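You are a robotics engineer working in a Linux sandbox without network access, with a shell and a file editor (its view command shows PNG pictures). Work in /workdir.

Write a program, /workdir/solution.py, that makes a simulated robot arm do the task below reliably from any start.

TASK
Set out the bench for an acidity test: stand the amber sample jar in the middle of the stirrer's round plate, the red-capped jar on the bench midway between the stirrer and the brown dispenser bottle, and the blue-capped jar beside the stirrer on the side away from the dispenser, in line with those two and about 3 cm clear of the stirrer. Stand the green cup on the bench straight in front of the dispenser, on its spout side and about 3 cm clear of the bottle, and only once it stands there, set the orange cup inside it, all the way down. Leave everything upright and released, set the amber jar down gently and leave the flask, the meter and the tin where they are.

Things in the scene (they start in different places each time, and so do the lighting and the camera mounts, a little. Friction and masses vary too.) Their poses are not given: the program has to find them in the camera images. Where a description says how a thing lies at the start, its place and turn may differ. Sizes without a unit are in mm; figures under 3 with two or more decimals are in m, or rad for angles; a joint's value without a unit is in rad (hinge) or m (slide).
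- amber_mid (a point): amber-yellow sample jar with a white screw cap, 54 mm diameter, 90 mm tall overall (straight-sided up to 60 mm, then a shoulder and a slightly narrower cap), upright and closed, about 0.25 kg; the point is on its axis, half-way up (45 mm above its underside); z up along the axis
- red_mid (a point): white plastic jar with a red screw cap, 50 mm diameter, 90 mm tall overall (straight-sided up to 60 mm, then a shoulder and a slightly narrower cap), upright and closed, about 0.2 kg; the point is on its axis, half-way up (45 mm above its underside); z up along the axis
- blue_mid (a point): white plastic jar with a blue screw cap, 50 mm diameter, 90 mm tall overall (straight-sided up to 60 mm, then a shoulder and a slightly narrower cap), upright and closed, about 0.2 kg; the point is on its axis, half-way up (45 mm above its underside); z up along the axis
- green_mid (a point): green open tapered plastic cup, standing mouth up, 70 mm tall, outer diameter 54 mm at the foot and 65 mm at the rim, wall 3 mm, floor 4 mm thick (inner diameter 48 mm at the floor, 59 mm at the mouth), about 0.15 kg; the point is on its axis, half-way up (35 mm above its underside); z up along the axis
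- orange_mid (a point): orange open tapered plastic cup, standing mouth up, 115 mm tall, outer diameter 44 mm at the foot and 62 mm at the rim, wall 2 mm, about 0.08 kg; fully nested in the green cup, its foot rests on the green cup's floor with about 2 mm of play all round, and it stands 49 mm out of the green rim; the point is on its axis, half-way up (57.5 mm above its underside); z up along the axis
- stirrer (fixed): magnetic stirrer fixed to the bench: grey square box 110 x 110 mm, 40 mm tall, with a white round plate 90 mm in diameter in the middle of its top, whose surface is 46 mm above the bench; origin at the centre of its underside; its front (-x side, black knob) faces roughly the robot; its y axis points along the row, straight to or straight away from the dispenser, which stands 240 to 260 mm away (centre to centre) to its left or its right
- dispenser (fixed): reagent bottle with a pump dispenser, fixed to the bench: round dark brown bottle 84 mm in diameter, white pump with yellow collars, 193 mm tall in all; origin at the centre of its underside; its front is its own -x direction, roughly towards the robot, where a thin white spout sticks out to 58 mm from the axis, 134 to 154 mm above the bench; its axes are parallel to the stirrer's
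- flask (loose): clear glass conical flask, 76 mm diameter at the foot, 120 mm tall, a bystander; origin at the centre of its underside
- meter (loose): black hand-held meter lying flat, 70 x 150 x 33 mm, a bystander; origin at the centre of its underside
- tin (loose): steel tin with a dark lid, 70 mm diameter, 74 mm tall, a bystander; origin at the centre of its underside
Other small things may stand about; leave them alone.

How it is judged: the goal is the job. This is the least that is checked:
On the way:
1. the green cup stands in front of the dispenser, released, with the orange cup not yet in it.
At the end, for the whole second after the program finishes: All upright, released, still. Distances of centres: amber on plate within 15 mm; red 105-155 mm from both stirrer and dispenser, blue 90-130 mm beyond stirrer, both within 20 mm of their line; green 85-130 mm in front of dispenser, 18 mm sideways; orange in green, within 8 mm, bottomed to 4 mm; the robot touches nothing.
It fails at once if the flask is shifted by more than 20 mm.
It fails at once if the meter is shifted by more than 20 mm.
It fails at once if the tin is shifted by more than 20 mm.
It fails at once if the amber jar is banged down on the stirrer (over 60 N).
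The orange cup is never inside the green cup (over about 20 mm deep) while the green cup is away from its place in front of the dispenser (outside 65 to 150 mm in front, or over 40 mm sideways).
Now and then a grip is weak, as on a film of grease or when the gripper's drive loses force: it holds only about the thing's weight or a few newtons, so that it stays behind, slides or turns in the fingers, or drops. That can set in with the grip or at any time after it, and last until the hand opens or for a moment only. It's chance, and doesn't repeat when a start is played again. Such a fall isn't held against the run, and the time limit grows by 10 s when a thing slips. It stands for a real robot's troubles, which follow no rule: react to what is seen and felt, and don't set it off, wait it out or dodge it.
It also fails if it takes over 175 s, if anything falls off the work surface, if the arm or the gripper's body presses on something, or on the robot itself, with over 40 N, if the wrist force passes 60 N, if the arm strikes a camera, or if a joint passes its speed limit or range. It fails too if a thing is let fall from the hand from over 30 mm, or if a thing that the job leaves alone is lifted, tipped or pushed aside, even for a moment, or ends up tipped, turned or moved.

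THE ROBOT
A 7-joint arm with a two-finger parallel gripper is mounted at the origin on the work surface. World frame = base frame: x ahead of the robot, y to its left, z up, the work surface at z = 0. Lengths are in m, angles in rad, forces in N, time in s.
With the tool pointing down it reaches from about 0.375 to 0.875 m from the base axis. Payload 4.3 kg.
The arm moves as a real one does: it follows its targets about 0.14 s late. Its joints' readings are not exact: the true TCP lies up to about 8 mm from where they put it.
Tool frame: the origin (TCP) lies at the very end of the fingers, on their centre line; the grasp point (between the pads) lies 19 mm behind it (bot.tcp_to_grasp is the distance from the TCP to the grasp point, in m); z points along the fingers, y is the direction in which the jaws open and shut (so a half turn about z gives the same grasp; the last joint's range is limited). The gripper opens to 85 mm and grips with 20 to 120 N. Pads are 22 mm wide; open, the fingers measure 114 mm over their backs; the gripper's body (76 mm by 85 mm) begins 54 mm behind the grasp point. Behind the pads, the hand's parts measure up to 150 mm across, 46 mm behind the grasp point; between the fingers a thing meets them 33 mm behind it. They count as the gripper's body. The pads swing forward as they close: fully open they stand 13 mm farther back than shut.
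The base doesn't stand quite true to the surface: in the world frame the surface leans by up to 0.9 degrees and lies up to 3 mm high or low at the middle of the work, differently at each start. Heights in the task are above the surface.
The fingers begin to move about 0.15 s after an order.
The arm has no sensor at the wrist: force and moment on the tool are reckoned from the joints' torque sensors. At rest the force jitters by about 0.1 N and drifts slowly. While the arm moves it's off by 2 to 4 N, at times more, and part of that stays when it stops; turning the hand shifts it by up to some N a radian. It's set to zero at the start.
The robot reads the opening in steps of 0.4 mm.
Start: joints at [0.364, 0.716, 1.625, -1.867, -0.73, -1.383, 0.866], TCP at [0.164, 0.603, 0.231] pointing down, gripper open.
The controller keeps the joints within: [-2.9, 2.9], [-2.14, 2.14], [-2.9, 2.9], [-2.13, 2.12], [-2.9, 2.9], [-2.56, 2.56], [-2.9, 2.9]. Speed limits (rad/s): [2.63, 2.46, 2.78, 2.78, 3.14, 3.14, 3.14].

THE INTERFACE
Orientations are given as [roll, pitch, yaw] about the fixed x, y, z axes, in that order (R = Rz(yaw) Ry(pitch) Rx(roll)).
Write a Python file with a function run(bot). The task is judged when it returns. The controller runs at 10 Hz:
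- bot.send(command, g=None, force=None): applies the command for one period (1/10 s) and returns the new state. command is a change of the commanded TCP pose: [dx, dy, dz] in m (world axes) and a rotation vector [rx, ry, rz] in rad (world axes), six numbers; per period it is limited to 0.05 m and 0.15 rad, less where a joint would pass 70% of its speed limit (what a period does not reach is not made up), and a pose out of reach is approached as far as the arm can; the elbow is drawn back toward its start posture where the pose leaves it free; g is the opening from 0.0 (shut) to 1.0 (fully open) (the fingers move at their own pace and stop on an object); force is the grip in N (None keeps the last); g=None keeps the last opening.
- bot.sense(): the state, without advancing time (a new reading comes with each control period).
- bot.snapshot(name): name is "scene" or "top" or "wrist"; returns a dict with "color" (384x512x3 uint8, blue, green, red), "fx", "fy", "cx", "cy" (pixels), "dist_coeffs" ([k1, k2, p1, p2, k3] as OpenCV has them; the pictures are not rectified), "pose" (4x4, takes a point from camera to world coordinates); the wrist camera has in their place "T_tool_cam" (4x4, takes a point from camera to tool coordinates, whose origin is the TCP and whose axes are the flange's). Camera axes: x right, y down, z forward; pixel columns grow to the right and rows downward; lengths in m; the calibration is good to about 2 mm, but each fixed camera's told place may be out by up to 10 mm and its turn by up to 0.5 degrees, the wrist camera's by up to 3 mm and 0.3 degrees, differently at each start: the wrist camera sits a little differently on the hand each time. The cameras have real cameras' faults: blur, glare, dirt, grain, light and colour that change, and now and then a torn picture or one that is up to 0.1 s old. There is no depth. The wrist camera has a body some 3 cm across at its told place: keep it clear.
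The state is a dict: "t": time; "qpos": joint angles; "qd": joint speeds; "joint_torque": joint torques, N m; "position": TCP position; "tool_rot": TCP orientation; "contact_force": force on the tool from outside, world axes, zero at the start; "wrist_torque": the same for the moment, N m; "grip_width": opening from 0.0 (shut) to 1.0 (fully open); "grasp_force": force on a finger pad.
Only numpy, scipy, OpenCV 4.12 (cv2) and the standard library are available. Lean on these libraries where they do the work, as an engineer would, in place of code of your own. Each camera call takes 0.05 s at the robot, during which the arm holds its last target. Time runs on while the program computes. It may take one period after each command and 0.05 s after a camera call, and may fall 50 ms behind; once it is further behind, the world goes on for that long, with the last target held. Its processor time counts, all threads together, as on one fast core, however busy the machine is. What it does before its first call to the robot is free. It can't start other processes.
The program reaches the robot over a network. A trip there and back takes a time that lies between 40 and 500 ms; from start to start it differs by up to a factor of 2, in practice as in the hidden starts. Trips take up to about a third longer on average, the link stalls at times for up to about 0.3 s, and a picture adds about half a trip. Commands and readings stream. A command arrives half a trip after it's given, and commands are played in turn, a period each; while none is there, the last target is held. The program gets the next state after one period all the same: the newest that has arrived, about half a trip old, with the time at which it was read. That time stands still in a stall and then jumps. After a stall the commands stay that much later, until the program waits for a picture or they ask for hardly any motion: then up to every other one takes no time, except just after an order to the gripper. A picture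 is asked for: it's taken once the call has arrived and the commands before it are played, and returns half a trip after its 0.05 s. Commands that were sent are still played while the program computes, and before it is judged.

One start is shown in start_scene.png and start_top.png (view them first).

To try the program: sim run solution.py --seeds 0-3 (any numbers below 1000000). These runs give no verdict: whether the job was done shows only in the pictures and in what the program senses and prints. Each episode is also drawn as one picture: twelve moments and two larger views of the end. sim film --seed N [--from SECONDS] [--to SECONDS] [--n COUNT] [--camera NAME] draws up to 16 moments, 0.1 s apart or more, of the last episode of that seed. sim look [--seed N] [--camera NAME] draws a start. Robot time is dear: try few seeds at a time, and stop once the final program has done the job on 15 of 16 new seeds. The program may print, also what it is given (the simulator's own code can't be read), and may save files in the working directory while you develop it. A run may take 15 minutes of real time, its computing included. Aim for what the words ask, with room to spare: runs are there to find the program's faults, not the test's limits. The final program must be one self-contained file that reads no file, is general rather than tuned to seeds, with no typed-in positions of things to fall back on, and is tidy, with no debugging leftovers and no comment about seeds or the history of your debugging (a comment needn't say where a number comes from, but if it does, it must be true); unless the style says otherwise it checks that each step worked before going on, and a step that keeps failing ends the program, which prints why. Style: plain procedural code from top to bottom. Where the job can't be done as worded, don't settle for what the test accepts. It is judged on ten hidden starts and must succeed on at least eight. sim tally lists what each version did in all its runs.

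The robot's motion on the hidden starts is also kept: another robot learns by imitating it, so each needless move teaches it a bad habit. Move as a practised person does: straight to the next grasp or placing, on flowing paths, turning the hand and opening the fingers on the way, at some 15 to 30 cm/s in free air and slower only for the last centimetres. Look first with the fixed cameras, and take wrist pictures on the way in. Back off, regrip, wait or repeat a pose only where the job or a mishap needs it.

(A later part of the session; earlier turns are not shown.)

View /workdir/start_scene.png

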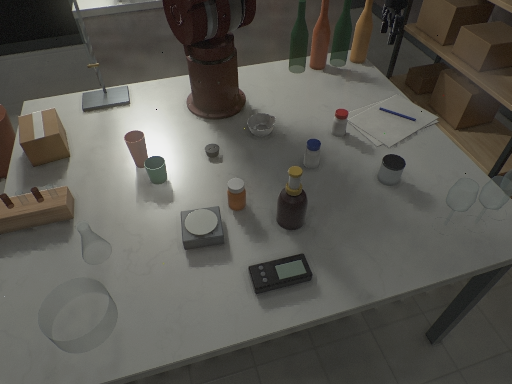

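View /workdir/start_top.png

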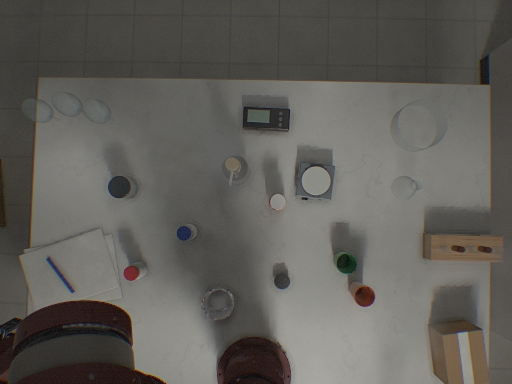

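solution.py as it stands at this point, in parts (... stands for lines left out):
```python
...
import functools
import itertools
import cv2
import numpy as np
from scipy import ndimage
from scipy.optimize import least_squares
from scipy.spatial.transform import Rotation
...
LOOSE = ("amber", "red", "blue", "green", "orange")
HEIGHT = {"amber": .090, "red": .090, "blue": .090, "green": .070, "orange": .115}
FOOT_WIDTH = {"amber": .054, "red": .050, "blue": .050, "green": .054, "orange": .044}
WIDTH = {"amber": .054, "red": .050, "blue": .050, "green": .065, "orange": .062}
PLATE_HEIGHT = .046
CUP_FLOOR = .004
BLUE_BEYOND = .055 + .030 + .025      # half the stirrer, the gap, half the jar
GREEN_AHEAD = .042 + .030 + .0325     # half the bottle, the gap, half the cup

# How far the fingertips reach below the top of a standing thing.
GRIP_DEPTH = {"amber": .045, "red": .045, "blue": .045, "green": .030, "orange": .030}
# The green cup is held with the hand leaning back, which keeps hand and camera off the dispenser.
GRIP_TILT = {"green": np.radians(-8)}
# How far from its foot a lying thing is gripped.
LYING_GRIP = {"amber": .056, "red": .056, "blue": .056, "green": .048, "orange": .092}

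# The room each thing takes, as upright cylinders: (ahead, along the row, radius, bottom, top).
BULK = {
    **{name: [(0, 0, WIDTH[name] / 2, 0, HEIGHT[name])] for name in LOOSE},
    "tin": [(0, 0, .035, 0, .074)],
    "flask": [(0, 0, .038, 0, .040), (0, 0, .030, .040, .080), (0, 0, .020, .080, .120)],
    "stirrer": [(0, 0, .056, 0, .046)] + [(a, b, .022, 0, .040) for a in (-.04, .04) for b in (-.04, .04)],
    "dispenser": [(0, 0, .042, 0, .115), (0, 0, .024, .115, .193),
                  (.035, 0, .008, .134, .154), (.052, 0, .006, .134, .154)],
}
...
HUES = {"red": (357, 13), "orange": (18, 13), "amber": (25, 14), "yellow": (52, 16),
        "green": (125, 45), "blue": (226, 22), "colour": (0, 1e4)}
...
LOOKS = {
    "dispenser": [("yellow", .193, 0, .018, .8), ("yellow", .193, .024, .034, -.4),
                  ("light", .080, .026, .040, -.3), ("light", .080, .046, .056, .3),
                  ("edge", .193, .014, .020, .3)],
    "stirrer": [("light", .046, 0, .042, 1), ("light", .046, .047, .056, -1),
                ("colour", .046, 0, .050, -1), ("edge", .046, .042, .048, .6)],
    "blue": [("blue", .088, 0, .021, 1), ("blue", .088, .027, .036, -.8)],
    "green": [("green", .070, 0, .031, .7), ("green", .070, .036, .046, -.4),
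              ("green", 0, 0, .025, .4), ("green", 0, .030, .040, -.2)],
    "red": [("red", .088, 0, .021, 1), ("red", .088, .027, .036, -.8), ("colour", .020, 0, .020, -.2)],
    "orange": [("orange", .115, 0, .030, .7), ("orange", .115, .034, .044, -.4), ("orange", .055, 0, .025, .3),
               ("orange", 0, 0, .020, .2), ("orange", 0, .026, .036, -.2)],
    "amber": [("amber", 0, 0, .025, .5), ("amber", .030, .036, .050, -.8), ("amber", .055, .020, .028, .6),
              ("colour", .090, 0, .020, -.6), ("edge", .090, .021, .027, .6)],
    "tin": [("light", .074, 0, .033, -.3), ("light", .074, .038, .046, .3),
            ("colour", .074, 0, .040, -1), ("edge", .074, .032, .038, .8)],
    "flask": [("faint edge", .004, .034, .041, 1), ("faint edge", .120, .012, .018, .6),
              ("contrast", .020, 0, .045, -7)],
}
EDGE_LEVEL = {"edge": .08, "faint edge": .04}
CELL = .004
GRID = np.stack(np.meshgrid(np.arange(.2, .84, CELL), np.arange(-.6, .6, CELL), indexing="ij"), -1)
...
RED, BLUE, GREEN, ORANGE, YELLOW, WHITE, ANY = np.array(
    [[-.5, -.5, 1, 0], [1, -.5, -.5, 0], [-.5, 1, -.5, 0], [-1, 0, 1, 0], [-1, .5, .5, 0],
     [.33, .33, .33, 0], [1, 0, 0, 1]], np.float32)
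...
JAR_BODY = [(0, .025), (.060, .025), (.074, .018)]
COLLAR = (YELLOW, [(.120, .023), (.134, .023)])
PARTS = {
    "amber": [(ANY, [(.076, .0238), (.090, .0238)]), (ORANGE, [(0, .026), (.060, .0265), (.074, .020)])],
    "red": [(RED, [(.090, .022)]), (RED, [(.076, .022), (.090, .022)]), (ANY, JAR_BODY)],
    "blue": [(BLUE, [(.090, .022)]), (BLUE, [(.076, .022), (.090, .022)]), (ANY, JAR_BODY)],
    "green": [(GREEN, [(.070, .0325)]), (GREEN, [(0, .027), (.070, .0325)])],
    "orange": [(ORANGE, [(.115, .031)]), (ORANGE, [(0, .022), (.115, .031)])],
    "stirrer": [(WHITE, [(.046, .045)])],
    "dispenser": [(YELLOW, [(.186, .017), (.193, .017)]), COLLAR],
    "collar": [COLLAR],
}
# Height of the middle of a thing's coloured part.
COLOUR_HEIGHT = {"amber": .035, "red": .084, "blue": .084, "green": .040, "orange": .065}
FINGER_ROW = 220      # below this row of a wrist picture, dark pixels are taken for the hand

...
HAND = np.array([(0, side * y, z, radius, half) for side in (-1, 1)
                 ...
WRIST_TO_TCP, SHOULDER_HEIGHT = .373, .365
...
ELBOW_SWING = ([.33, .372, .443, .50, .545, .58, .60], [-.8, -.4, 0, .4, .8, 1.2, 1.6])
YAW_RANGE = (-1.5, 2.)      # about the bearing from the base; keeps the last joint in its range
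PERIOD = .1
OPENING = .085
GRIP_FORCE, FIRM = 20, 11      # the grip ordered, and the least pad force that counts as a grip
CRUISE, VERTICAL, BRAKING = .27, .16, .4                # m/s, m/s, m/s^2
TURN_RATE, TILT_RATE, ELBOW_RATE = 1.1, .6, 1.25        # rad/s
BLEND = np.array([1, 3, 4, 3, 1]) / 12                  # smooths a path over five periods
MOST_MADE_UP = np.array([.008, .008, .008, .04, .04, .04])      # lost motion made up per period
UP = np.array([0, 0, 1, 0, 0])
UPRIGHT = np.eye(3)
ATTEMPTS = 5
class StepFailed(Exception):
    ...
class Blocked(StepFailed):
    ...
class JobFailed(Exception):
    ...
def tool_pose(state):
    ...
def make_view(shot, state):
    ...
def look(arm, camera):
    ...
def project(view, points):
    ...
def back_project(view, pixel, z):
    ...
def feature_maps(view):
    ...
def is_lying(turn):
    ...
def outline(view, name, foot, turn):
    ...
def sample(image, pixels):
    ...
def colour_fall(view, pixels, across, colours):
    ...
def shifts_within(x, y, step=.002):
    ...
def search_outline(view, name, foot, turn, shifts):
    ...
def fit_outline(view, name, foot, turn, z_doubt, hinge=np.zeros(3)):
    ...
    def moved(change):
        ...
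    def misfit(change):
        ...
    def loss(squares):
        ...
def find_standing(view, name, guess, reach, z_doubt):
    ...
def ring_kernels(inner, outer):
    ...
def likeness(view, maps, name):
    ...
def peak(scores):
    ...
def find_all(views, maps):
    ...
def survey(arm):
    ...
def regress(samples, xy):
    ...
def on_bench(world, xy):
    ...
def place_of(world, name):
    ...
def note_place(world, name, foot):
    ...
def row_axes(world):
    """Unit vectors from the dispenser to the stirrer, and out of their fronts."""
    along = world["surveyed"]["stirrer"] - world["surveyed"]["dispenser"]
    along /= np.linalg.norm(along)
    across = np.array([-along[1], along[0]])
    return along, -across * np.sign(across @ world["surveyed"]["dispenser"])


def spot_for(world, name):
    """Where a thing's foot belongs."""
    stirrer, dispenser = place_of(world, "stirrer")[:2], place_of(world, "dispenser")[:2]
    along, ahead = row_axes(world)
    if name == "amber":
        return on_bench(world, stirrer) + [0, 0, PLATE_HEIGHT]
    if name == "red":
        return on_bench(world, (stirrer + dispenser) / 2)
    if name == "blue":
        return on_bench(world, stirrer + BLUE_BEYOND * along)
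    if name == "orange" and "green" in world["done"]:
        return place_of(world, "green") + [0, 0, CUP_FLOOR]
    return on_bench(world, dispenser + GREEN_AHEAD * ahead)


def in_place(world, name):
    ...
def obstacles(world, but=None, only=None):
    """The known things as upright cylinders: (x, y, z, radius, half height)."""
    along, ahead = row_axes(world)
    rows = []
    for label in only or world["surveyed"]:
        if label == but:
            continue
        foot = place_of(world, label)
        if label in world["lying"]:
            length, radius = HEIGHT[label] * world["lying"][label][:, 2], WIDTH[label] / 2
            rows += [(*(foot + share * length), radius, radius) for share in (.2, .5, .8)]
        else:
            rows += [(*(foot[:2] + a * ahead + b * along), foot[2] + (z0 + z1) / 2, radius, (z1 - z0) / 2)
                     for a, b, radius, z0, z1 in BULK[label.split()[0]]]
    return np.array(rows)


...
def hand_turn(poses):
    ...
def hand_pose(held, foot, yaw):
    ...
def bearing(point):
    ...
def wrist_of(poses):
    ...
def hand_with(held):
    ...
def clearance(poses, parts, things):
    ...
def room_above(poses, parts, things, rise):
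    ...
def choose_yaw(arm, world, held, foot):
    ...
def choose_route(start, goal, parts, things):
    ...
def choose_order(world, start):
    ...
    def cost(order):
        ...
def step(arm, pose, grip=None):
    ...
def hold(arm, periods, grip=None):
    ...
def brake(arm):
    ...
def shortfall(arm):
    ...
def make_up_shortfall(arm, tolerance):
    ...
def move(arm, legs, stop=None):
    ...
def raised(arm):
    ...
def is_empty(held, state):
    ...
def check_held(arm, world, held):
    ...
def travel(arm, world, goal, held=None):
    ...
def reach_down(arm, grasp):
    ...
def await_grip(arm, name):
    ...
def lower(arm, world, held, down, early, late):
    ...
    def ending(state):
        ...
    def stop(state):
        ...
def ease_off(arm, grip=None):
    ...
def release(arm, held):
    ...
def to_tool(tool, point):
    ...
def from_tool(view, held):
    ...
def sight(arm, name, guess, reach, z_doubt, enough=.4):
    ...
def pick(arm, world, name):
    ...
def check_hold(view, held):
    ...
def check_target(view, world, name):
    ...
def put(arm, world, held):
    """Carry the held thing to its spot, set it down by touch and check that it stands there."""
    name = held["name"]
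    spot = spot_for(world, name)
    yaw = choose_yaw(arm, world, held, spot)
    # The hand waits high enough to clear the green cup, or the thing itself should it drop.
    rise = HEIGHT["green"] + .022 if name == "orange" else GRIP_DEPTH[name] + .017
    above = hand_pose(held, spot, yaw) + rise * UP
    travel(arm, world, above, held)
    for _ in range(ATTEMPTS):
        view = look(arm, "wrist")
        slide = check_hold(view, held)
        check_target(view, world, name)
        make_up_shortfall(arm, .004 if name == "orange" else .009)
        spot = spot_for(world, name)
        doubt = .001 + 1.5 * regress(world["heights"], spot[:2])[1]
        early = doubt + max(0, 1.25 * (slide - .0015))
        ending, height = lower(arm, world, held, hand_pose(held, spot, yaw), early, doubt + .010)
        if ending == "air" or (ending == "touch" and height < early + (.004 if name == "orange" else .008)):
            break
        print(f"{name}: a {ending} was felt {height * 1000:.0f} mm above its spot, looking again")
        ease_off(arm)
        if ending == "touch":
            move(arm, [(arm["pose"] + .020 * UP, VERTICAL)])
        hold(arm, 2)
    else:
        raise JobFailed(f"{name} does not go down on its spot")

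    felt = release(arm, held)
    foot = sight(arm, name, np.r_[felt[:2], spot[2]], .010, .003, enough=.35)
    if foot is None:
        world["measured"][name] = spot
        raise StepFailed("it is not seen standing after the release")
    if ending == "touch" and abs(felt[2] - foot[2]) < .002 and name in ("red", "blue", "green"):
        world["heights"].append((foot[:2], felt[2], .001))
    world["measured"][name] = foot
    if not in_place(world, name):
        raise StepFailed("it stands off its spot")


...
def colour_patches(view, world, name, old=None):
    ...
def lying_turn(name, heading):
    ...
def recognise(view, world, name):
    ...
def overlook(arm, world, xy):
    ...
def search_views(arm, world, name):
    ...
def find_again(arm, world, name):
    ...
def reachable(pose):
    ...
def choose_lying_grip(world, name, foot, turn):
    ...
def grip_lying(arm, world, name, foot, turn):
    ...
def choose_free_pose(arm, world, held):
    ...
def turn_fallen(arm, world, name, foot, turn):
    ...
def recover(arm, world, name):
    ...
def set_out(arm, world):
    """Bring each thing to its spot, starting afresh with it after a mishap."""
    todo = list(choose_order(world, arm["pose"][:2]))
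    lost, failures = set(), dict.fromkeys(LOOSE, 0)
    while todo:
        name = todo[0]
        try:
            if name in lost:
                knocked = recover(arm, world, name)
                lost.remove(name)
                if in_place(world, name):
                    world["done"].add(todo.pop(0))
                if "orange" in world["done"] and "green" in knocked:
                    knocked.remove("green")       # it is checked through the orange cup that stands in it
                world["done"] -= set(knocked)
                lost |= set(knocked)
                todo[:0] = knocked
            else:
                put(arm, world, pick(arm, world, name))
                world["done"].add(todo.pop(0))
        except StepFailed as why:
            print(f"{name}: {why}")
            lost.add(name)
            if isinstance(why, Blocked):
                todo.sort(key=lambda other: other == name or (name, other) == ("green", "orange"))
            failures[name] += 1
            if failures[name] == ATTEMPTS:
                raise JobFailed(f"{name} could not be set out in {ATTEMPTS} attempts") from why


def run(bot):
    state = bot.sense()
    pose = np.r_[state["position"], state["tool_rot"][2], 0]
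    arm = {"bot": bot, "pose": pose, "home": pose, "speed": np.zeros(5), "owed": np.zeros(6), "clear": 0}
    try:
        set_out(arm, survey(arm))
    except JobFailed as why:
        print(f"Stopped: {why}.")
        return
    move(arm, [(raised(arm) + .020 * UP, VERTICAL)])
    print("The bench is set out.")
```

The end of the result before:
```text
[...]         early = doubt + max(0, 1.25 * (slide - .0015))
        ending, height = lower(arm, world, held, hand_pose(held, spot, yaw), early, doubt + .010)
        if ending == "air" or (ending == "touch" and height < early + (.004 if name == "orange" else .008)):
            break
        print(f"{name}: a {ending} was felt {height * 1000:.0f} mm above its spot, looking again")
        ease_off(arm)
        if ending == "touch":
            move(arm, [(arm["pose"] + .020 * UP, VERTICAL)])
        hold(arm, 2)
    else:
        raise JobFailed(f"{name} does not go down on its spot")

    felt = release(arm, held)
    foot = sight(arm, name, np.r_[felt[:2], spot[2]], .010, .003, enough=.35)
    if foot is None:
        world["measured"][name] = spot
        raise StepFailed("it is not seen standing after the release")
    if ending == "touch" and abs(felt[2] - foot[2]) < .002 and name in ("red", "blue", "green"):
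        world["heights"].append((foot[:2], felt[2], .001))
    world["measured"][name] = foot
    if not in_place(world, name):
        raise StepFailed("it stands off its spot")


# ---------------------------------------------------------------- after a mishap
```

```bash
cd /workdir && sim run solution.py --seeds 200-203 2>&1 | cut -c1-170
```

```text
seed 200: ran (53.25 s, 0.51 s of it while the program computed)
  peaks (forces smoothed over 0.04 s; joint_speed as a share of its limit): {'wrist_N': 34.08, 'joint_speed': 0.61}
  printed:
    The bench is set out.
seed 201: ran (70.98 s, 1.05 s of it while the program computed)
  peaks (forces smoothed over 0.04 s; joint_speed as a share of its limit): {'wrist_N': 32.66, 'joint_speed': 0.56}
  printed:
    blue: a touch was felt 64 mm above its spot, looking again
    blue: a touch was felt 63 mm above its spot, looking again
    blue: it is not seen standing after the release
    blue: it has fallen over
    blue: it lies where the hand cannot get at it
    blue: it has fallen over
    blue: it lies where the hand cannot get at it
    blue: it has fallen over
    blue: it lies where the hand cannot get at it
    blue: it has fallen over
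    blue: it lies where the hand cannot get at it
    Stopped: blue could not be set out in 5 attempts.
seed 202: ran (57.05 s, 0.66 s of it while the program computed)
  peaks (forces smoothed over 0.04 s; joint_speed as a share of its limit): {'wrist_N': 37.45, 'joint_speed': 0.59}
  printed:
    blue: it slipped out of the hand
    The bench is set out.
seed 203: ran (53.05 s, 0.74 s of it while the program computed)
  peaks (forces smoothed over 0.04 s; joint_speed as a share of its limit): {'wrist_N': 31.66, 'joint_speed': 0.59}
  printed:
    The bench is set out.
seed 200 drawn, picture: /workdir/pics/film_92_200.png
seed 201 drawn, picture: /workdir/pics/film_92_201.png
seed 202 drawn, picture: /workdir/pics/film_92_202.png
seed 203 drawn, picture: /workdir/pics/film_92_203.png
4 run
```

View /workdir/pics/film_92_201.png

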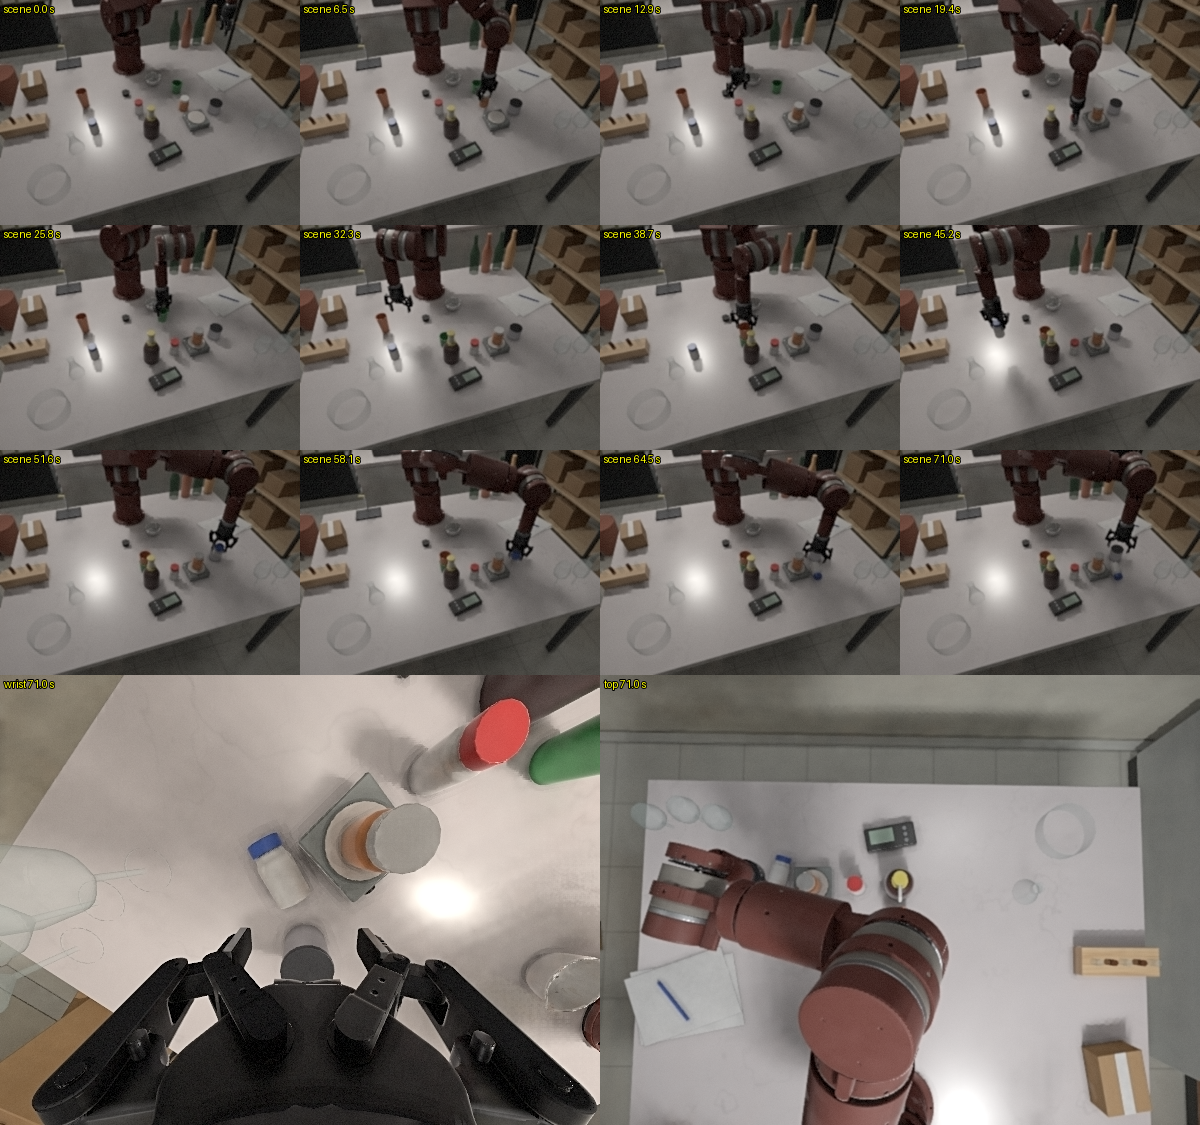

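```bash
cd /workdir && sim film --seed 201 --from 43 --to 65 --n 16 --camera wrist; sim look --seed 201 --camera top
```

```text
picture: /workdir/pics/part_2_201.png
picture: /workdir/pics/look_6.png
```

View /workdir/pics/part_2_201.png

View /workdir/pics/look_6.png

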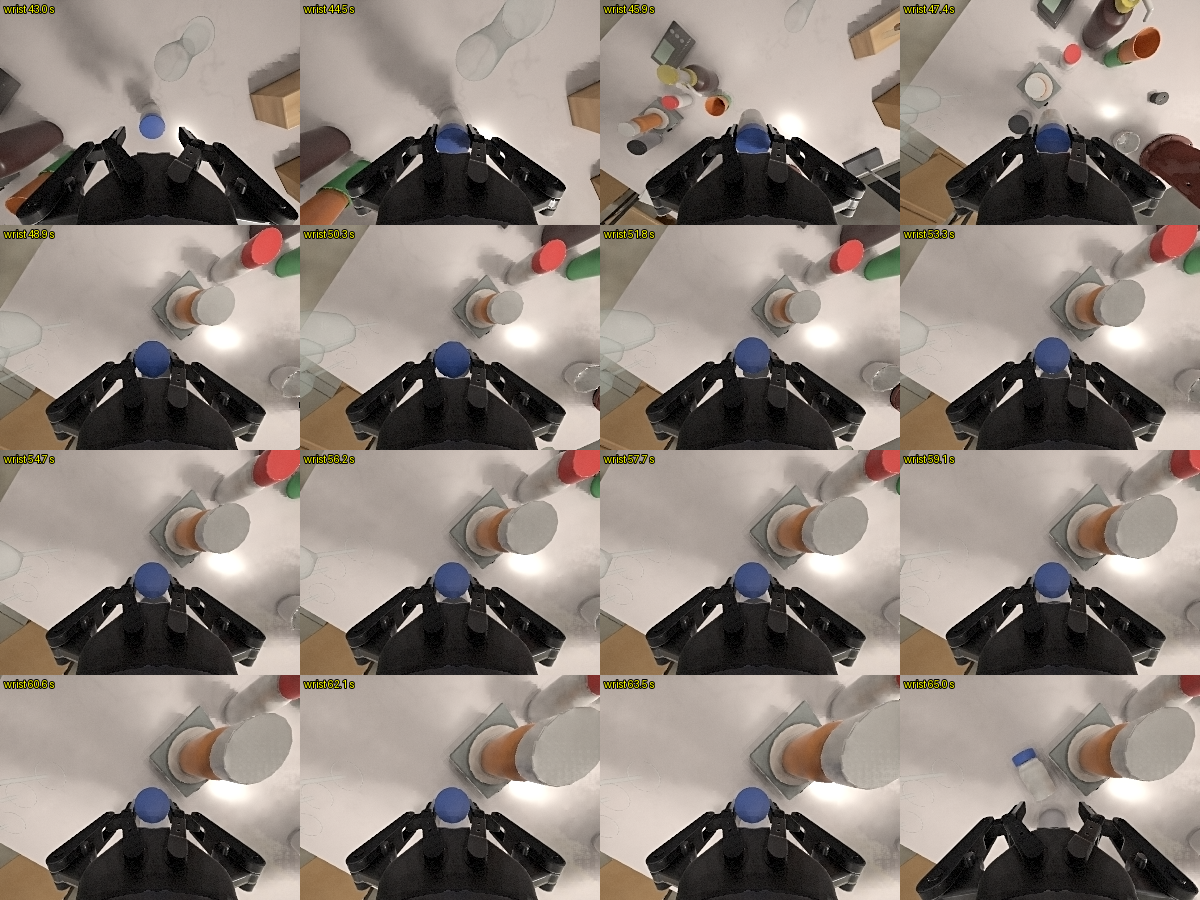

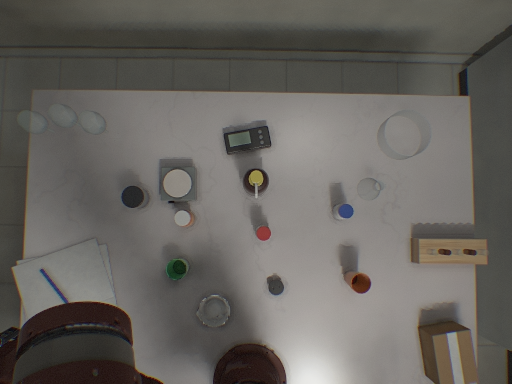

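```bash
cd /workdir && cat dev/ev8.py; ls data | sed 's/_.*//' | sort | uniq -c; ls dev; cat dev/p2.py 2>/dev/null | head -20
```

```text
import sys,glob;sys.path.insert(0,'/workdir/dev')
from off import *
I=[]
for k,f in enumerate(sorted(glob.glob('/workdir/data/p2_*'))):
    d=pickle.load(open(f,'rb'));V={c:make_view(d[c+'0'],d['state']) for c in('top','scene')};p,su=find_all(V,{c:feature_maps(v) for c,v in V.items()})
    print(k,' '.join('%s %.2f'%(n[:3],s) for n,s in su.items()),'%.0f'%(1e3*np.linalg.norm(p['stirrer']-p['dispenser'])),'%.0f'%(1e3*min(np.linalg.norm(p['flask']-p[n]) for n in LOOSE)))
    im=np.clip(V['top']['image']*190,0,255).astype(np.uint8)
    for n,x in p.items():
        u=project(V['top'],np.r_[x,HEIGHT.get(n,.03)]).round().astype(int)
        cv2.putText(im,n[0]+n[-1]*(n[-1]=='2'),tuple(u+[9,-6]),0,.5,(255,0,255));cv2.circle(im,tuple(u),1,(255,255,0),-1)
    cv2.putText(im,str(k),(65,105),0,.6,(0,0,255),2);I.append(im[90:320,60:460])
save(I,5)
     20 p0
      1 p1.pkl
     40 p2
     27 r
det.py
drop.py
ed.py
ev.py
ev2.py
ev3.py
ev4.py
ev5.py
ev6.py
ev7.py
ev8.py
fit.py
fl.py
ik.py
js.py
kin.py
mont.py
off.py
probe0.py
probe1.py
show.py
solution_debug.py
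tr.py
v2.py
wrap.py
```

```bash
cd /workdir && cat dev/off.py dev/probe0.py; cat > dev/ev9.py <<'E'
import sys,glob;sys.path.insert(0,'/workdir/dev')
from off import *
P=[]
for k,f in enumerate(sorted(glob.glob('/workdir/data/p2_*'))+sorted(glob.glob('/workdir/data/p0_*'))):
    d=pickle.load(open(f,'rb'));V={c:make_view(d[c+'0'],d['state']) for c in('top','scene')};p,su=find_all(V,{c:feature_maps(v) for c,v in V.items()})
    w={"surveyed":p,"measured":{},"shifts":[],"heights":[],"done":set(),"lying":{}}
    al,ah=row_axes(w);S={n:spot_for(w,n)[:2] for n in('red','blue','green')}
    out=[]
    for b in('tin','flask','flask 2'):
        n=min(S,key=lambda n:np.linalg.norm(S[n]-p[b]));D=np.linalg.norm(S[n]-p[b])
        if D<.13: out.append('%s-%s %.0f (al %.0f ah %.0f) su %.2f'%(b,n,D*1e3,(p[b]-S[n])@al*1e3,(p[b]-S[n])@ah*1e3,su[b]))
    print(k,out)
    P.append((p,S,al,ah))
pickle.dump(P,open('/tmp/P.pkl','wb'))
im=np.full((800,1300,3),255,np.uint8)
col={'tin':(0,0,0),'flask':(200,200,0),'stirrer':(128,128,128),'dispenser':(0,100,160),'sblue':(255,0,0),'sgreen':(0,200,0)}
for p,S,al,ah in P:
    q={**p,**{'s'+n:v for n,v in S.items()}}
    for n,c in col.items(): cv2.circle(im,(int(650-q[n][1]*1000),int(900-q[n][0]*1000)),5,c,-1)
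cv2.imwrite('/tmp/a.png',im)
E
python3 dev/ev9.py
```

View /tmp/a.png

```text
import sys,pickle;sys.path.insert(0,'/workdir')
from solution import *
import solution as S
np.set_printoptions(precision=1,suppress=True,linewidth=170)
def tile(v,name,f,R,Z=2):
    p,n,c=outline(v,name,f,R);m=project(v,f+p@R.T);c=(m.max(0)+m.min(0))/2
    im=cv2.warpAffine(np.clip(v['image']*200,0,255).astype(np.uint8),np.array([[Z,0,165-Z*c[0]],[0,Z,165-Z*c[1]]]),(330,330),flags=cv2.INTER_CUBIC)
    for x in m: cv2.circle(im,tuple(((x-c)*Z+165).round().astype(int)),1,(255,0,255),-1)
    return im
def save(T,n=6):
    while len(T)%n:T.append(T[0]*0)
    cv2.imwrite('/tmp/a.png',np.vstack([np.hstack(T[i:i+n]) for i in range(0,len(T),n)]))
if __name__=='__main__':
  L=pickle.load(open('/workdir/data/r_16504747.pkl','rb'))
  W=[make_view(e[2],e[3]) for e in L if e[0]=='shot' and e[1]=='wrist'];T=[]
  for k,name in enumerate(['blue','amber','green','orange','red']):
    h=planned_hold(name)
    for j in range(3):
        v=W[3*k+j];tool=v['tool'];foot=tool[:3,:3]@h['foot']+tool[:3,3]
        if j==0: foot=foot-[0,0,GRIP_DEPTH[name]+.035]
        f,s=find_standing(v,name,foot,.02,.02)
        print(name,j,tool[:3,:3].T@(f-foot)*1e3,round(s,2),'z',round(f[2]*1e3,1));T.append(tile(v,name,f,np.eye(3)))
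  save(T)
import numpy as np, pickle, time, os
def run(bot):
    s=bot.sense()
    out={'state':s}
    for k in range(1):
      for n in ('top','scene'):
        d=bot.snapshot(n); out[n+str(k)]=d
    pickle.dump(out,open('/workdir/data/p2_%d.pkl'%int(time.time()*1000),'wb'))
0 ['flask-blue 90 (al 35 ah 83) su 1.04']
1 ['flask 2-red 74 (al -42 ah 61) su 0.90']
2 []
3 ['flask 2-red 110 (al -57 ah -95) su 1.03']
4 []
5 ['tin-blue 89 (al 84 ah 29) su 1.60']
6 []
7 []
8 []
9 []
10 []
11 ['flask-blue 112 (al 105 ah -39) su 1.24']
12 ['flask-red 88 (al -3 ah 88) su 1.24']
13 []
14 []
15 ['flask 2-red 49 (al 17 ah 46) su 1.00']
16 []
17 ['flask 2-red 71 (al -47 ah -53) su 0.89']
18 []
19 ['tin-blue 75 (al 74 ah -11) su 1.71']
20 []
21 []
22 []
23 []
24 ['flask 2-red 58 (al -31 ah -49) su 0.87']
25 []
26 []
27 []
28 []
29 []
30 ['flask-blue 99 (al 90 ah 42) su 1.22']
31 []
32 []
33 []
34 []
35 []
36 ['flask-red 97 (al -20 ah -95) su 0.98']
37 []
38 ['tin-blue 125 (al 125 ah -1) su 1.63']
39 []
40 []
41 ['flask 2-green 87 (al 85 ah -17) su 1.30']
42 []
43 []
44 []
45 ['flask 2-blue 112 (al 83 ah 76) su 0.96']
46 ['tin-blue 110 (al 94 ah 57) su 1.45', 'flask 2-blue 104 (al 96 ah -40) su 1.00']
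47 ['tin-blue 125 (al 109 ah 61) su 1.56']
48 []
49 []
50 []
51 []
52 ['flask-red 39 (al 25 ah -30) su 1.06']
53 []
54 []
55 []
56 ['flask 2-red 47 (al 13 ah -45) su 1.00']
57 []
58 []
59 ['flask-blue 107 (al 107 ah 5) su 1.38']
```

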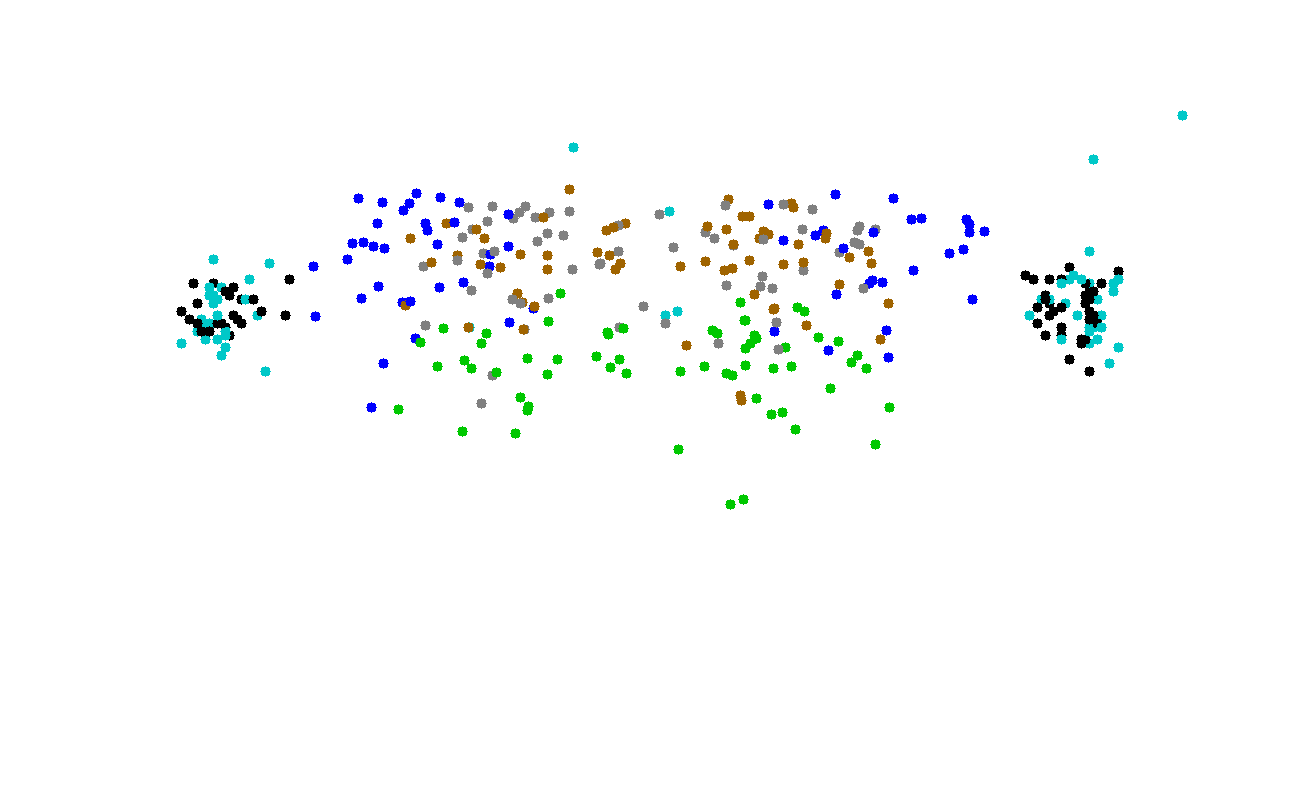

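```bash
cd /workdir && cat > dev/ev10.py <<'E'
import sys,glob;sys.path.insert(0,'/workdir/dev')
from off import *
P=pickle.load(open('/tmp/P.pkl','rb'));I=[]
for k,f in enumerate(sorted(glob.glob('/workdir/data/p2_*'))+sorted(glob.glob('/workdir/data/p0_*'))):
    d=pickle.load(open(f,'rb'));v=make_view(d['top0'],d['state']);p,S,al,ah=P[k]
    im=cv2.resize(np.clip(v['image']*190,0,255).astype(np.uint8),None,fx=1.4,fy=1.4,interpolation=cv2.INTER_CUBIC)
    a=np.linspace(0,6.3,30)
    for n,x in S.items():
        u=project(v,np.c_[x[0]+WIDTH[n]/2*np.cos(a),x[1]+WIDTH[n]/2*np.sin(a),0*a+.02])*1.4
        cv2.polylines(im,[u.round().astype(np.int32)],True,(255,0,255))
    c=(project(v,np.r_[(S['blue']+S['green'])/2,0])*1.4).astype(int)
    t=im[c[1]-80:c[1]+80,c[0]-125:c[0]+125].copy();cv2.putText(t,str(k),(2,15),0,.5,(0,0,255),1);I.append(t)
save(I,7)
E
python3 dev/ev10.py
```

View /tmp/a.png

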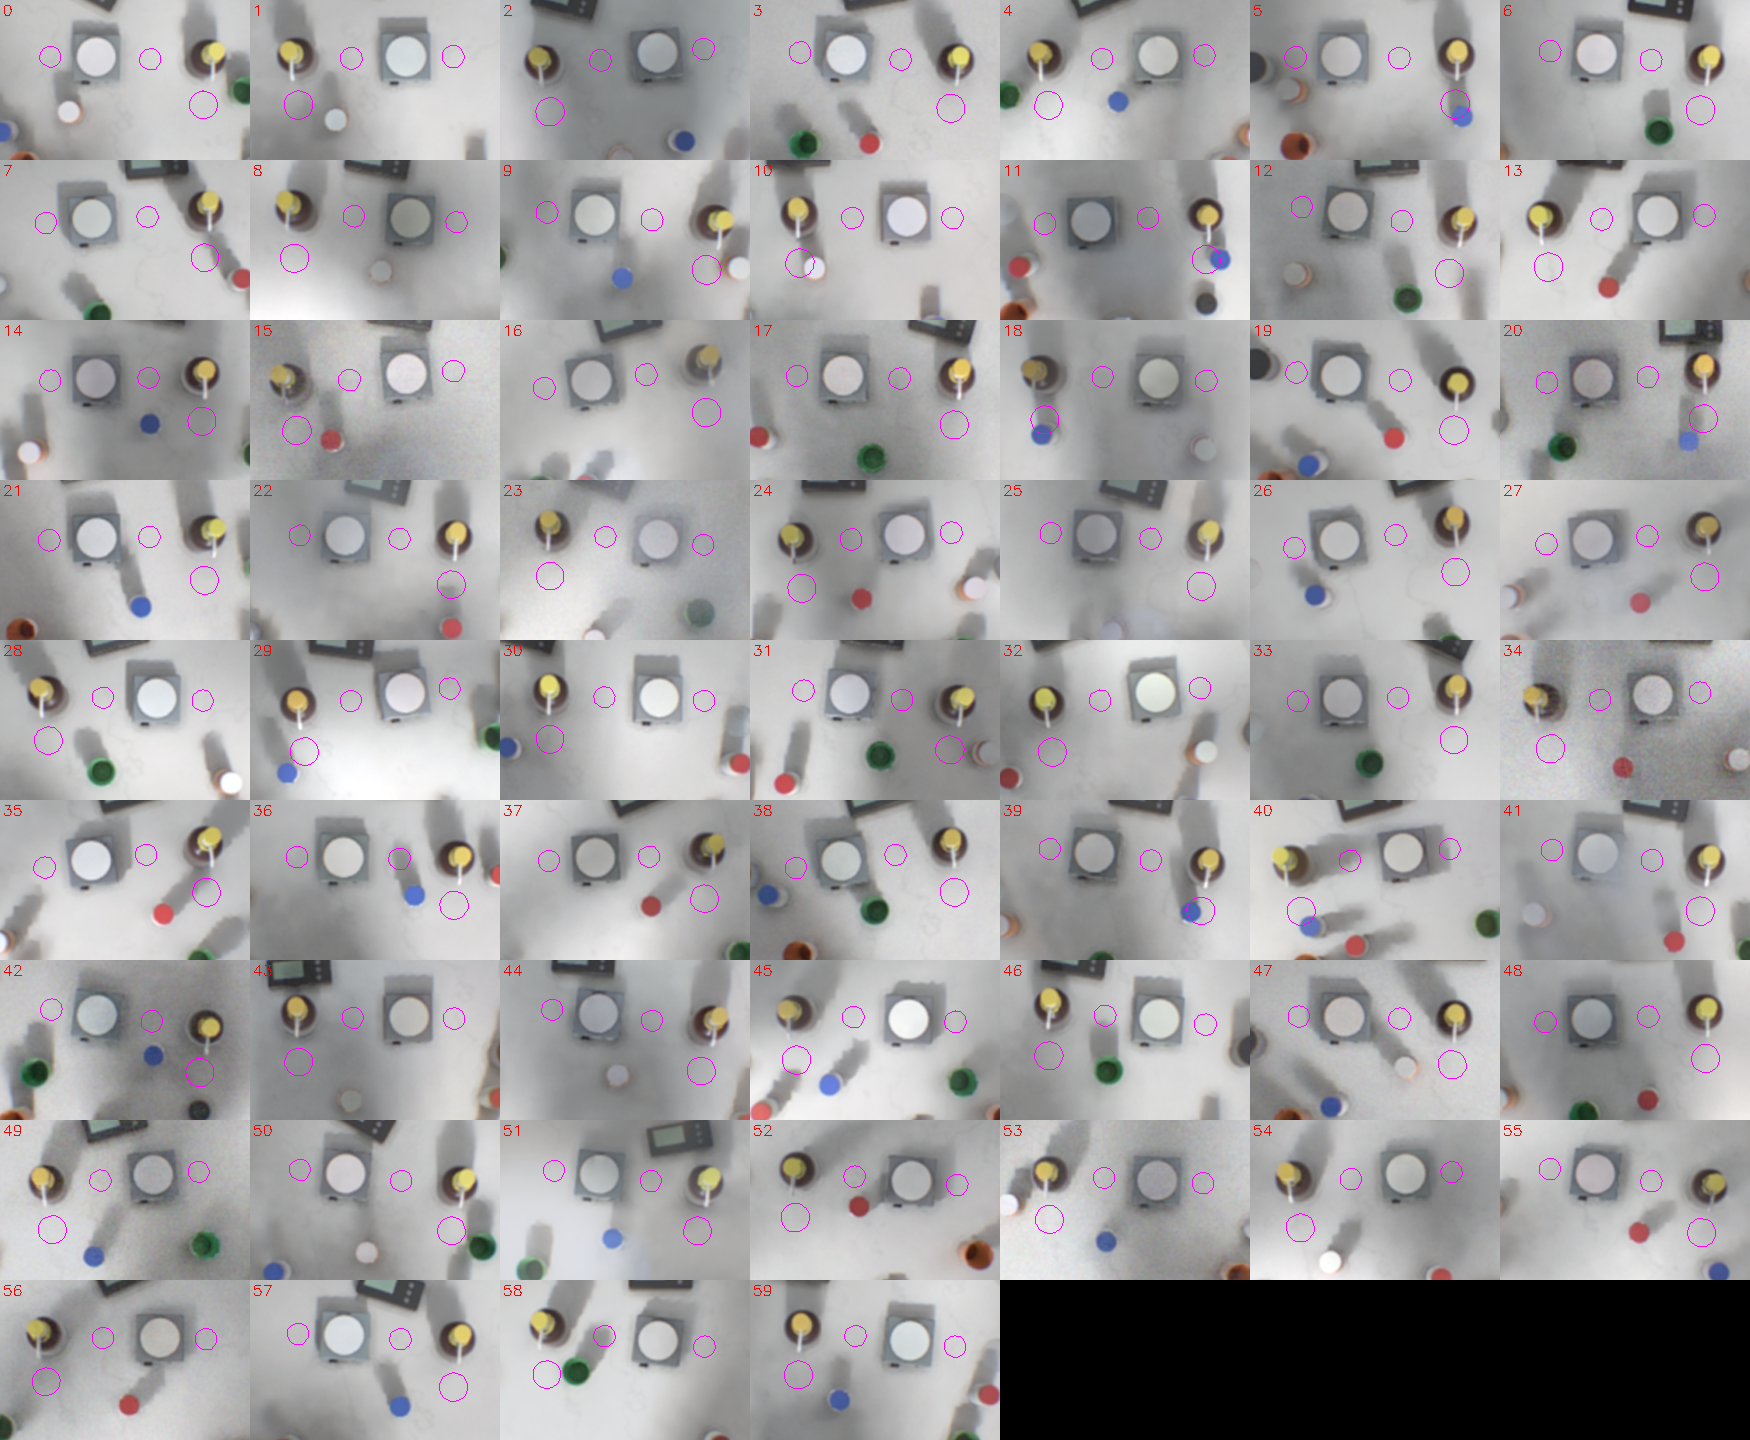

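```bash
cd /workdir && cat > dev/ev11.py <<'E'
import sys,glob;sys.path.insert(0,'/workdir/dev')
from off import *
P=pickle.load(open('/tmp/P.pkl','rb'))
def mk(name,tilt):
    turn = hand_turn([0, 0, 0, 0, tilt]).inv().as_matrix()
    return {"name": name, "tilt": tilt, "turn": turn, "foot": [0, 0, -GRIP_DEPTH[name]] - HEIGHT[name] * turn[:, 2]}
for k,(p,S_,al,ah) in enumerate(P):
    w={"surveyed":p,"measured":{},"shifts":[],"heights":[],"done":set(),"lying":{}}
    arm={'pose':np.array([.164,.603,.231,1.6,0])};out=[]
    for n in choose_order(w,arm['pose'][:2]):
        h=mk(n,GRIP_TILT.get(n,0))
        for what,f in(('pick',place_of(w,n)),('put',spot_for(w,n))):
            y=choose_yaw(arm,w,h,f);arm['pose']=hand_pose(h,f,y)
            rs={o:room_above([arm['pose']],HAND,obstacles(w,only=[o]),.09)[0] for o in p if o!=n and not(n=='orange' and o=='green' and what=='put')};o=min(rs,key=rs.get)
            if rs[o]<.012: out.append('%s %s %.0f vs %s d%.0f'%(what,n,rs[o]*1e3,o,1e3*np.linalg.norm(f[:2]-place_of(w,o)[:2])))
        w['measured'][n]=spot_for(w,n);w['done'].add(n)
    if out:print(k,out)
E
python3 dev/ev11.py
```

```text
0 ['put orange 8 vs dispenser d104']
1 ['put orange 8 vs dispenser d104']
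2 ['put orange 8 vs dispenser d105']
3 ['put orange 8 vs dispenser d105']
4 ['put orange 8 vs dispenser d105']
5 ['put orange 8 vs dispenser d105']
6 ['put orange 8 vs dispenser d104']
7 ['put orange 8 vs dispenser d104']
8 ['put orange 8 vs dispenser d105']
9 ['pick blue 7 vs flask 2 d68', 'put orange 8 vs dispenser d105']
10 ['put orange 8 vs dispenser d105']
11 ['pick blue 6 vs dispenser d102', 'put orange 8 vs dispenser d104']
12 ['put orange 8 vs dispenser d105']
13 ['put orange 8 vs dispenser d104']
14 ['put orange 8 vs dispenser d105']
15 ['put red -2 vs flask 2 d49', 'put orange 8 vs dispenser d105']
16 ['put orange 8 vs dispenser d104']
17 ['put red 10 vs flask 2 d71', 'put orange 8 vs dispenser d104']
18 ['put orange 8 vs dispenser d105']
19 ['pick blue 9 vs orange d81', 'put orange 8 vs dispenser d105']
20 ['put orange 8 vs dispenser d105']
21 ['put orange 8 vs dispenser d105']
22 ['put orange 8 vs dispenser d105']
23 ['put orange 8 vs dispenser d104']
24 ['put orange 8 vs dispenser d105', 'put red -2 vs flask 2 d58']
25 ['put orange 8 vs dispenser d104']
26 ['put orange 8 vs dispenser d105']
27 ['put orange 8 vs dispenser d104']
28 ['put orange 8 vs dispenser d104']
29 ['put orange 8 vs dispenser d105']
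30 ['put green 11 vs dispenser d105', 'put orange 8 vs dispenser d105']
31 ['put orange 8 vs dispenser d105']
32 ['put green 12 vs dispenser d105', 'put orange 8 vs dispenser d105']
33 ['put orange 8 vs dispenser d104']
34 ['put orange 8 vs dispenser d105']
35 ['put orange 8 vs dispenser d104']
36 ['put orange 8 vs dispenser d104']
37 ['put orange 8 vs dispenser d104']
38 ['put orange 8 vs dispenser d104']
39 ['put orange 8 vs dispenser d105']
40 ['put orange 8 vs dispenser d105']
41 ['put green 5 vs flask 2 d87', 'put orange 8 vs dispenser d105']
42 ['put orange 8 vs dispenser d105']
43 ['put orange 8 vs dispenser d104']
44 ['put orange 8 vs dispenser d105']
45 ['put orange 8 vs dispenser d104']
46 ['pick blue 8 vs orange d80', 'put orange 8 vs dispenser d105']
47 ['put orange 8 vs dispenser d104']
48 ['put orange 8 vs dispenser d104']
49 ['put orange 8 vs dispenser d105']
50 ['put orange 8 vs dispenser d104']
51 ['put orange 8 vs dispenser d105']
52 ['put orange 8 vs dispenser d105', 'put red -2 vs flask d39']
53 ['put orange 8 vs dispenser d104']
54 ['put orange 8 vs dispenser d105']
55 ['put orange 8 vs dispenser d104']
56 ['put red -2 vs flask 2 d47', 'put orange 8 vs dispenser d105']
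57 ['put orange 8 vs dispenser d105']
58 ['put orange 8 vs dispenser d105']
59 ['put orange 8 vs dispenser d104']
```

```bash
cd /workdir && cat > /tmp/e.py <<'E'
exec(open('dev/ed.py').read())
rep('''GREEN_AHEAD = .042 + .030 + .0325     # half the bottle, the gap, half the cup
''','''GREEN_AHEAD = .042 + .030 + .0325     # half the bottle, the gap, half the cup
# These may stand at the end of the row. The blue jar keeps a gap from them, but gives way only so far.
BYSTANDERS = ("tin", "flask")
BYSTANDER_GAP, MOST_GIVEN_WAY = .004, .012
''')
rep('''    "dispenser": [(YELLOW, [(.186''','''    "tin": [(-WHITE, [(.074, .035)])],
    "dispenser": [(YELLOW, [(.186''')
rep('''def spot_for(world, name):
    """Where a thing's foot belongs."""
''','''def blue_spot(world):
    """The blue jar's xy at the end of the row, and the shift that keeps it off the bystanders."""
    xy = place_of(world, "stirrer")[:2] + BLUE_BEYOND * row_axes(world)[0]
    shift = np.zeros(2)
    for other in BYSTANDERS:
        away = xy - place_of(world, other)[:2]
        needed = BULK[other][0][2] + WIDTH["blue"] / 2 + BYSTANDER_GAP
        shift += max(0, needed / np.linalg.norm(away) - 1) * away
    return xy, shift


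def spot_for(world, name):
    """Where a thing's foot belongs."""
''')
rep('''    along, ahead = row_axes(world)
    if name == "amber":''','''    if name == "amber":''')
rep('''        return on_bench(world, stirrer + BLUE_BEYOND * along)''','''        return on_bench(world, np.add(*blue_spot(world)))''')
rep('''    return on_bench(world, dispenser + GREEN_AHEAD * ahead)''','''    return on_bench(world, dispenser + GREEN_AHEAD * row_axes(world)[1])''')
rep('''    above = hand_pose(held, spot, yaw) + rise * UP
''','''    above = hand_pose(held, spot, yaw) + rise * UP
    if clearance(above[None], hand_with(held), obstacles(world, only=BYSTANDERS))[0] < .020:
        above += .040 * UP      # comes in over the bystander
''')
rep('''    todo = list(choose_order(world, arm["pose"][:2]))
''','''    given_way = np.linalg.norm(blue_spot(world)[1])
    spot_taken = given_way > MOST_GIVEN_WAY
    if given_way and not spot_taken:
        print(f"blue: it will stand {given_way * 1000:.0f} mm aside, to keep off the tin or the flask")
    todo = [name for name in choose_order(world, arm["pose"][:2]) if not (name == "blue" and spot_taken)]
''')
rep('''                raise JobFailed(f"{name} could not be set out in {ATTEMPTS} attempts") from why
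''','''                raise JobFailed(f"{name} could not be set out in {ATTEMPTS} attempts") from why
    move(arm, [(raised(arm) + .020 * UP, VERTICAL)])
    if spot_taken:
        raise JobFailed("the tin or the flask stands on the blue jar's spot, so that jar was left where it is")
''')
rep('''        set_out(arm, survey(arm))
    except JobFailed as why:
        print(f"Stopped: {why}.")
        return
    move(arm, [(raised(arm) + .020 * UP, VERTICAL)])
    print("The bench is set out.")''','''        set_out(arm, survey(arm))
        print("The bench is set out.")
    except JobFailed as why:
        print(f"Stopped: {why}.")''')
done()
E
python3 /tmp/e.py
cat > dev/ev12.py <<'E'
import sys,glob;sys.path.insert(0,'/workdir/dev')
from off import *
P=pickle.load(open('/tmp/P.pkl','rb'));T=[]
for k,f in enumerate(sorted(glob.glob('/workdir/data/p2_*'))+sorted(glob.glob('/workdir/data/p0_*'))):
    d=pickle.load(open(f,'rb'));v=make_view(d['top0'],d['state']);p=P[k][0]
    ft,su=find_standing(v,'tin',np.r_[p['tin'],0],.010,1e-4);print(k,(ft[:2]-p['tin'])*1e3,round(su,2),end=' | ')
    if k%5==0:T.append(tile(v,'tin',ft,UPRIGHT,7))
save(T,6)
E
python3 dev/ev12.py
```

View /tmp/a.png

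```text
0 [-4.4 -2.7] 1.0 | 1 [ 0.1 -2.1] 1.0 | 2 [0.3 1.3] 1.0 | 3 [1.6 2.2] 1.0 | 4 [0.7 1.9] 1.0 | 5 [ 1.2 -0. ] 1.0 | 6 [-2.  -0.1] 0.89 | 7 [ 3.1 -1.2] 1.0 | 8 [-1.7  1.5] 1.0 | 9 [-1.7  0.3] 1.0 | 10 [-0.3  0.1] 1.0 | 11 [ 0.1 -2.1] 1.0 | 12 [1.3 1.1] 1.0 | 13 [-0.4 -1. ] 1.0 | 14 [-4.1 -3. ] 1.0 | 15 [-0.3  1.1] 1.0 | 16 [-1.3  0.3] 1.0 | 17 [-1.6 -2.6] 1.0 | 18 [1.1 0.8] 1.0 | 19 [-0.4  3. ] 1.0 | 20 [ 1.3 -0.4] 1.0 | 21 [-1. -5.] 1.0 | 22 [ 2.2 -0.6] 1.0 | 23 [ 0.3 -1.3] 1.0 | 24 [-1.8  0.5] 0.95 | 25 [ 1.1 -1.8] 1.0 | 26 [1.7 1.7] 1.0 | 27 [-2.  -1.5] 1.0 | 28 [-0.  -0.4] 1.0 | 29 [-0.4 -0.1] 1.0 | 30 [1.4 2.4] 1.0 | 31 [-1.5  1.6] 1.0 | 32 [-1.7 -0.3] 1.0 | 33 [-0.8 -4.1] 1.0 | 34 [-2.   1.9] 1.0 | 35 [ 0.4 -1.7] 1.0 | 36 [ 1.2 -0.6] 1.0 | 37 [ 0.9 -0.4] 1.0 | 38 [-1.9 -0.5] 1.0 | 39 [1.6 0.7] 1.0 | 40 [-1.4  1.4] 1.0 | 41 [ 0.4 -4. ] 1.0 | 42 [-4.1  0.2] 1.0 | 43 [-0.6  0.6] 1.0 | 44 [ 2.2 -2.4] 1.0 | 45 [-1.5  0.3] 1.0 | 46 [ 0.8 -1.4] 1.0 | 47 [-0.9  2.9] 1.0 | 48 [-1.7 -1.6] 1.0 | 49 [1.7 1. ] 1.0 | 50 [ 0.7 -1.4] 1.0 | 51 [-1.9 -2.7] 1.0 | 52 [-1.3  2.5] 1.0 | 53 [-0.9  3. ] 1.0 | 54 [-2.2 -2.1] 1.0 | 55 [-0.9 -0.1] 1.0 | 56 [ 2.2 -0.4] 1.0 | 57 [ 0.7 -0.4] 1.0 | 58 [1.5 0.2] 1.0 | 59 [-1.5  1. ] 1.0 |
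```

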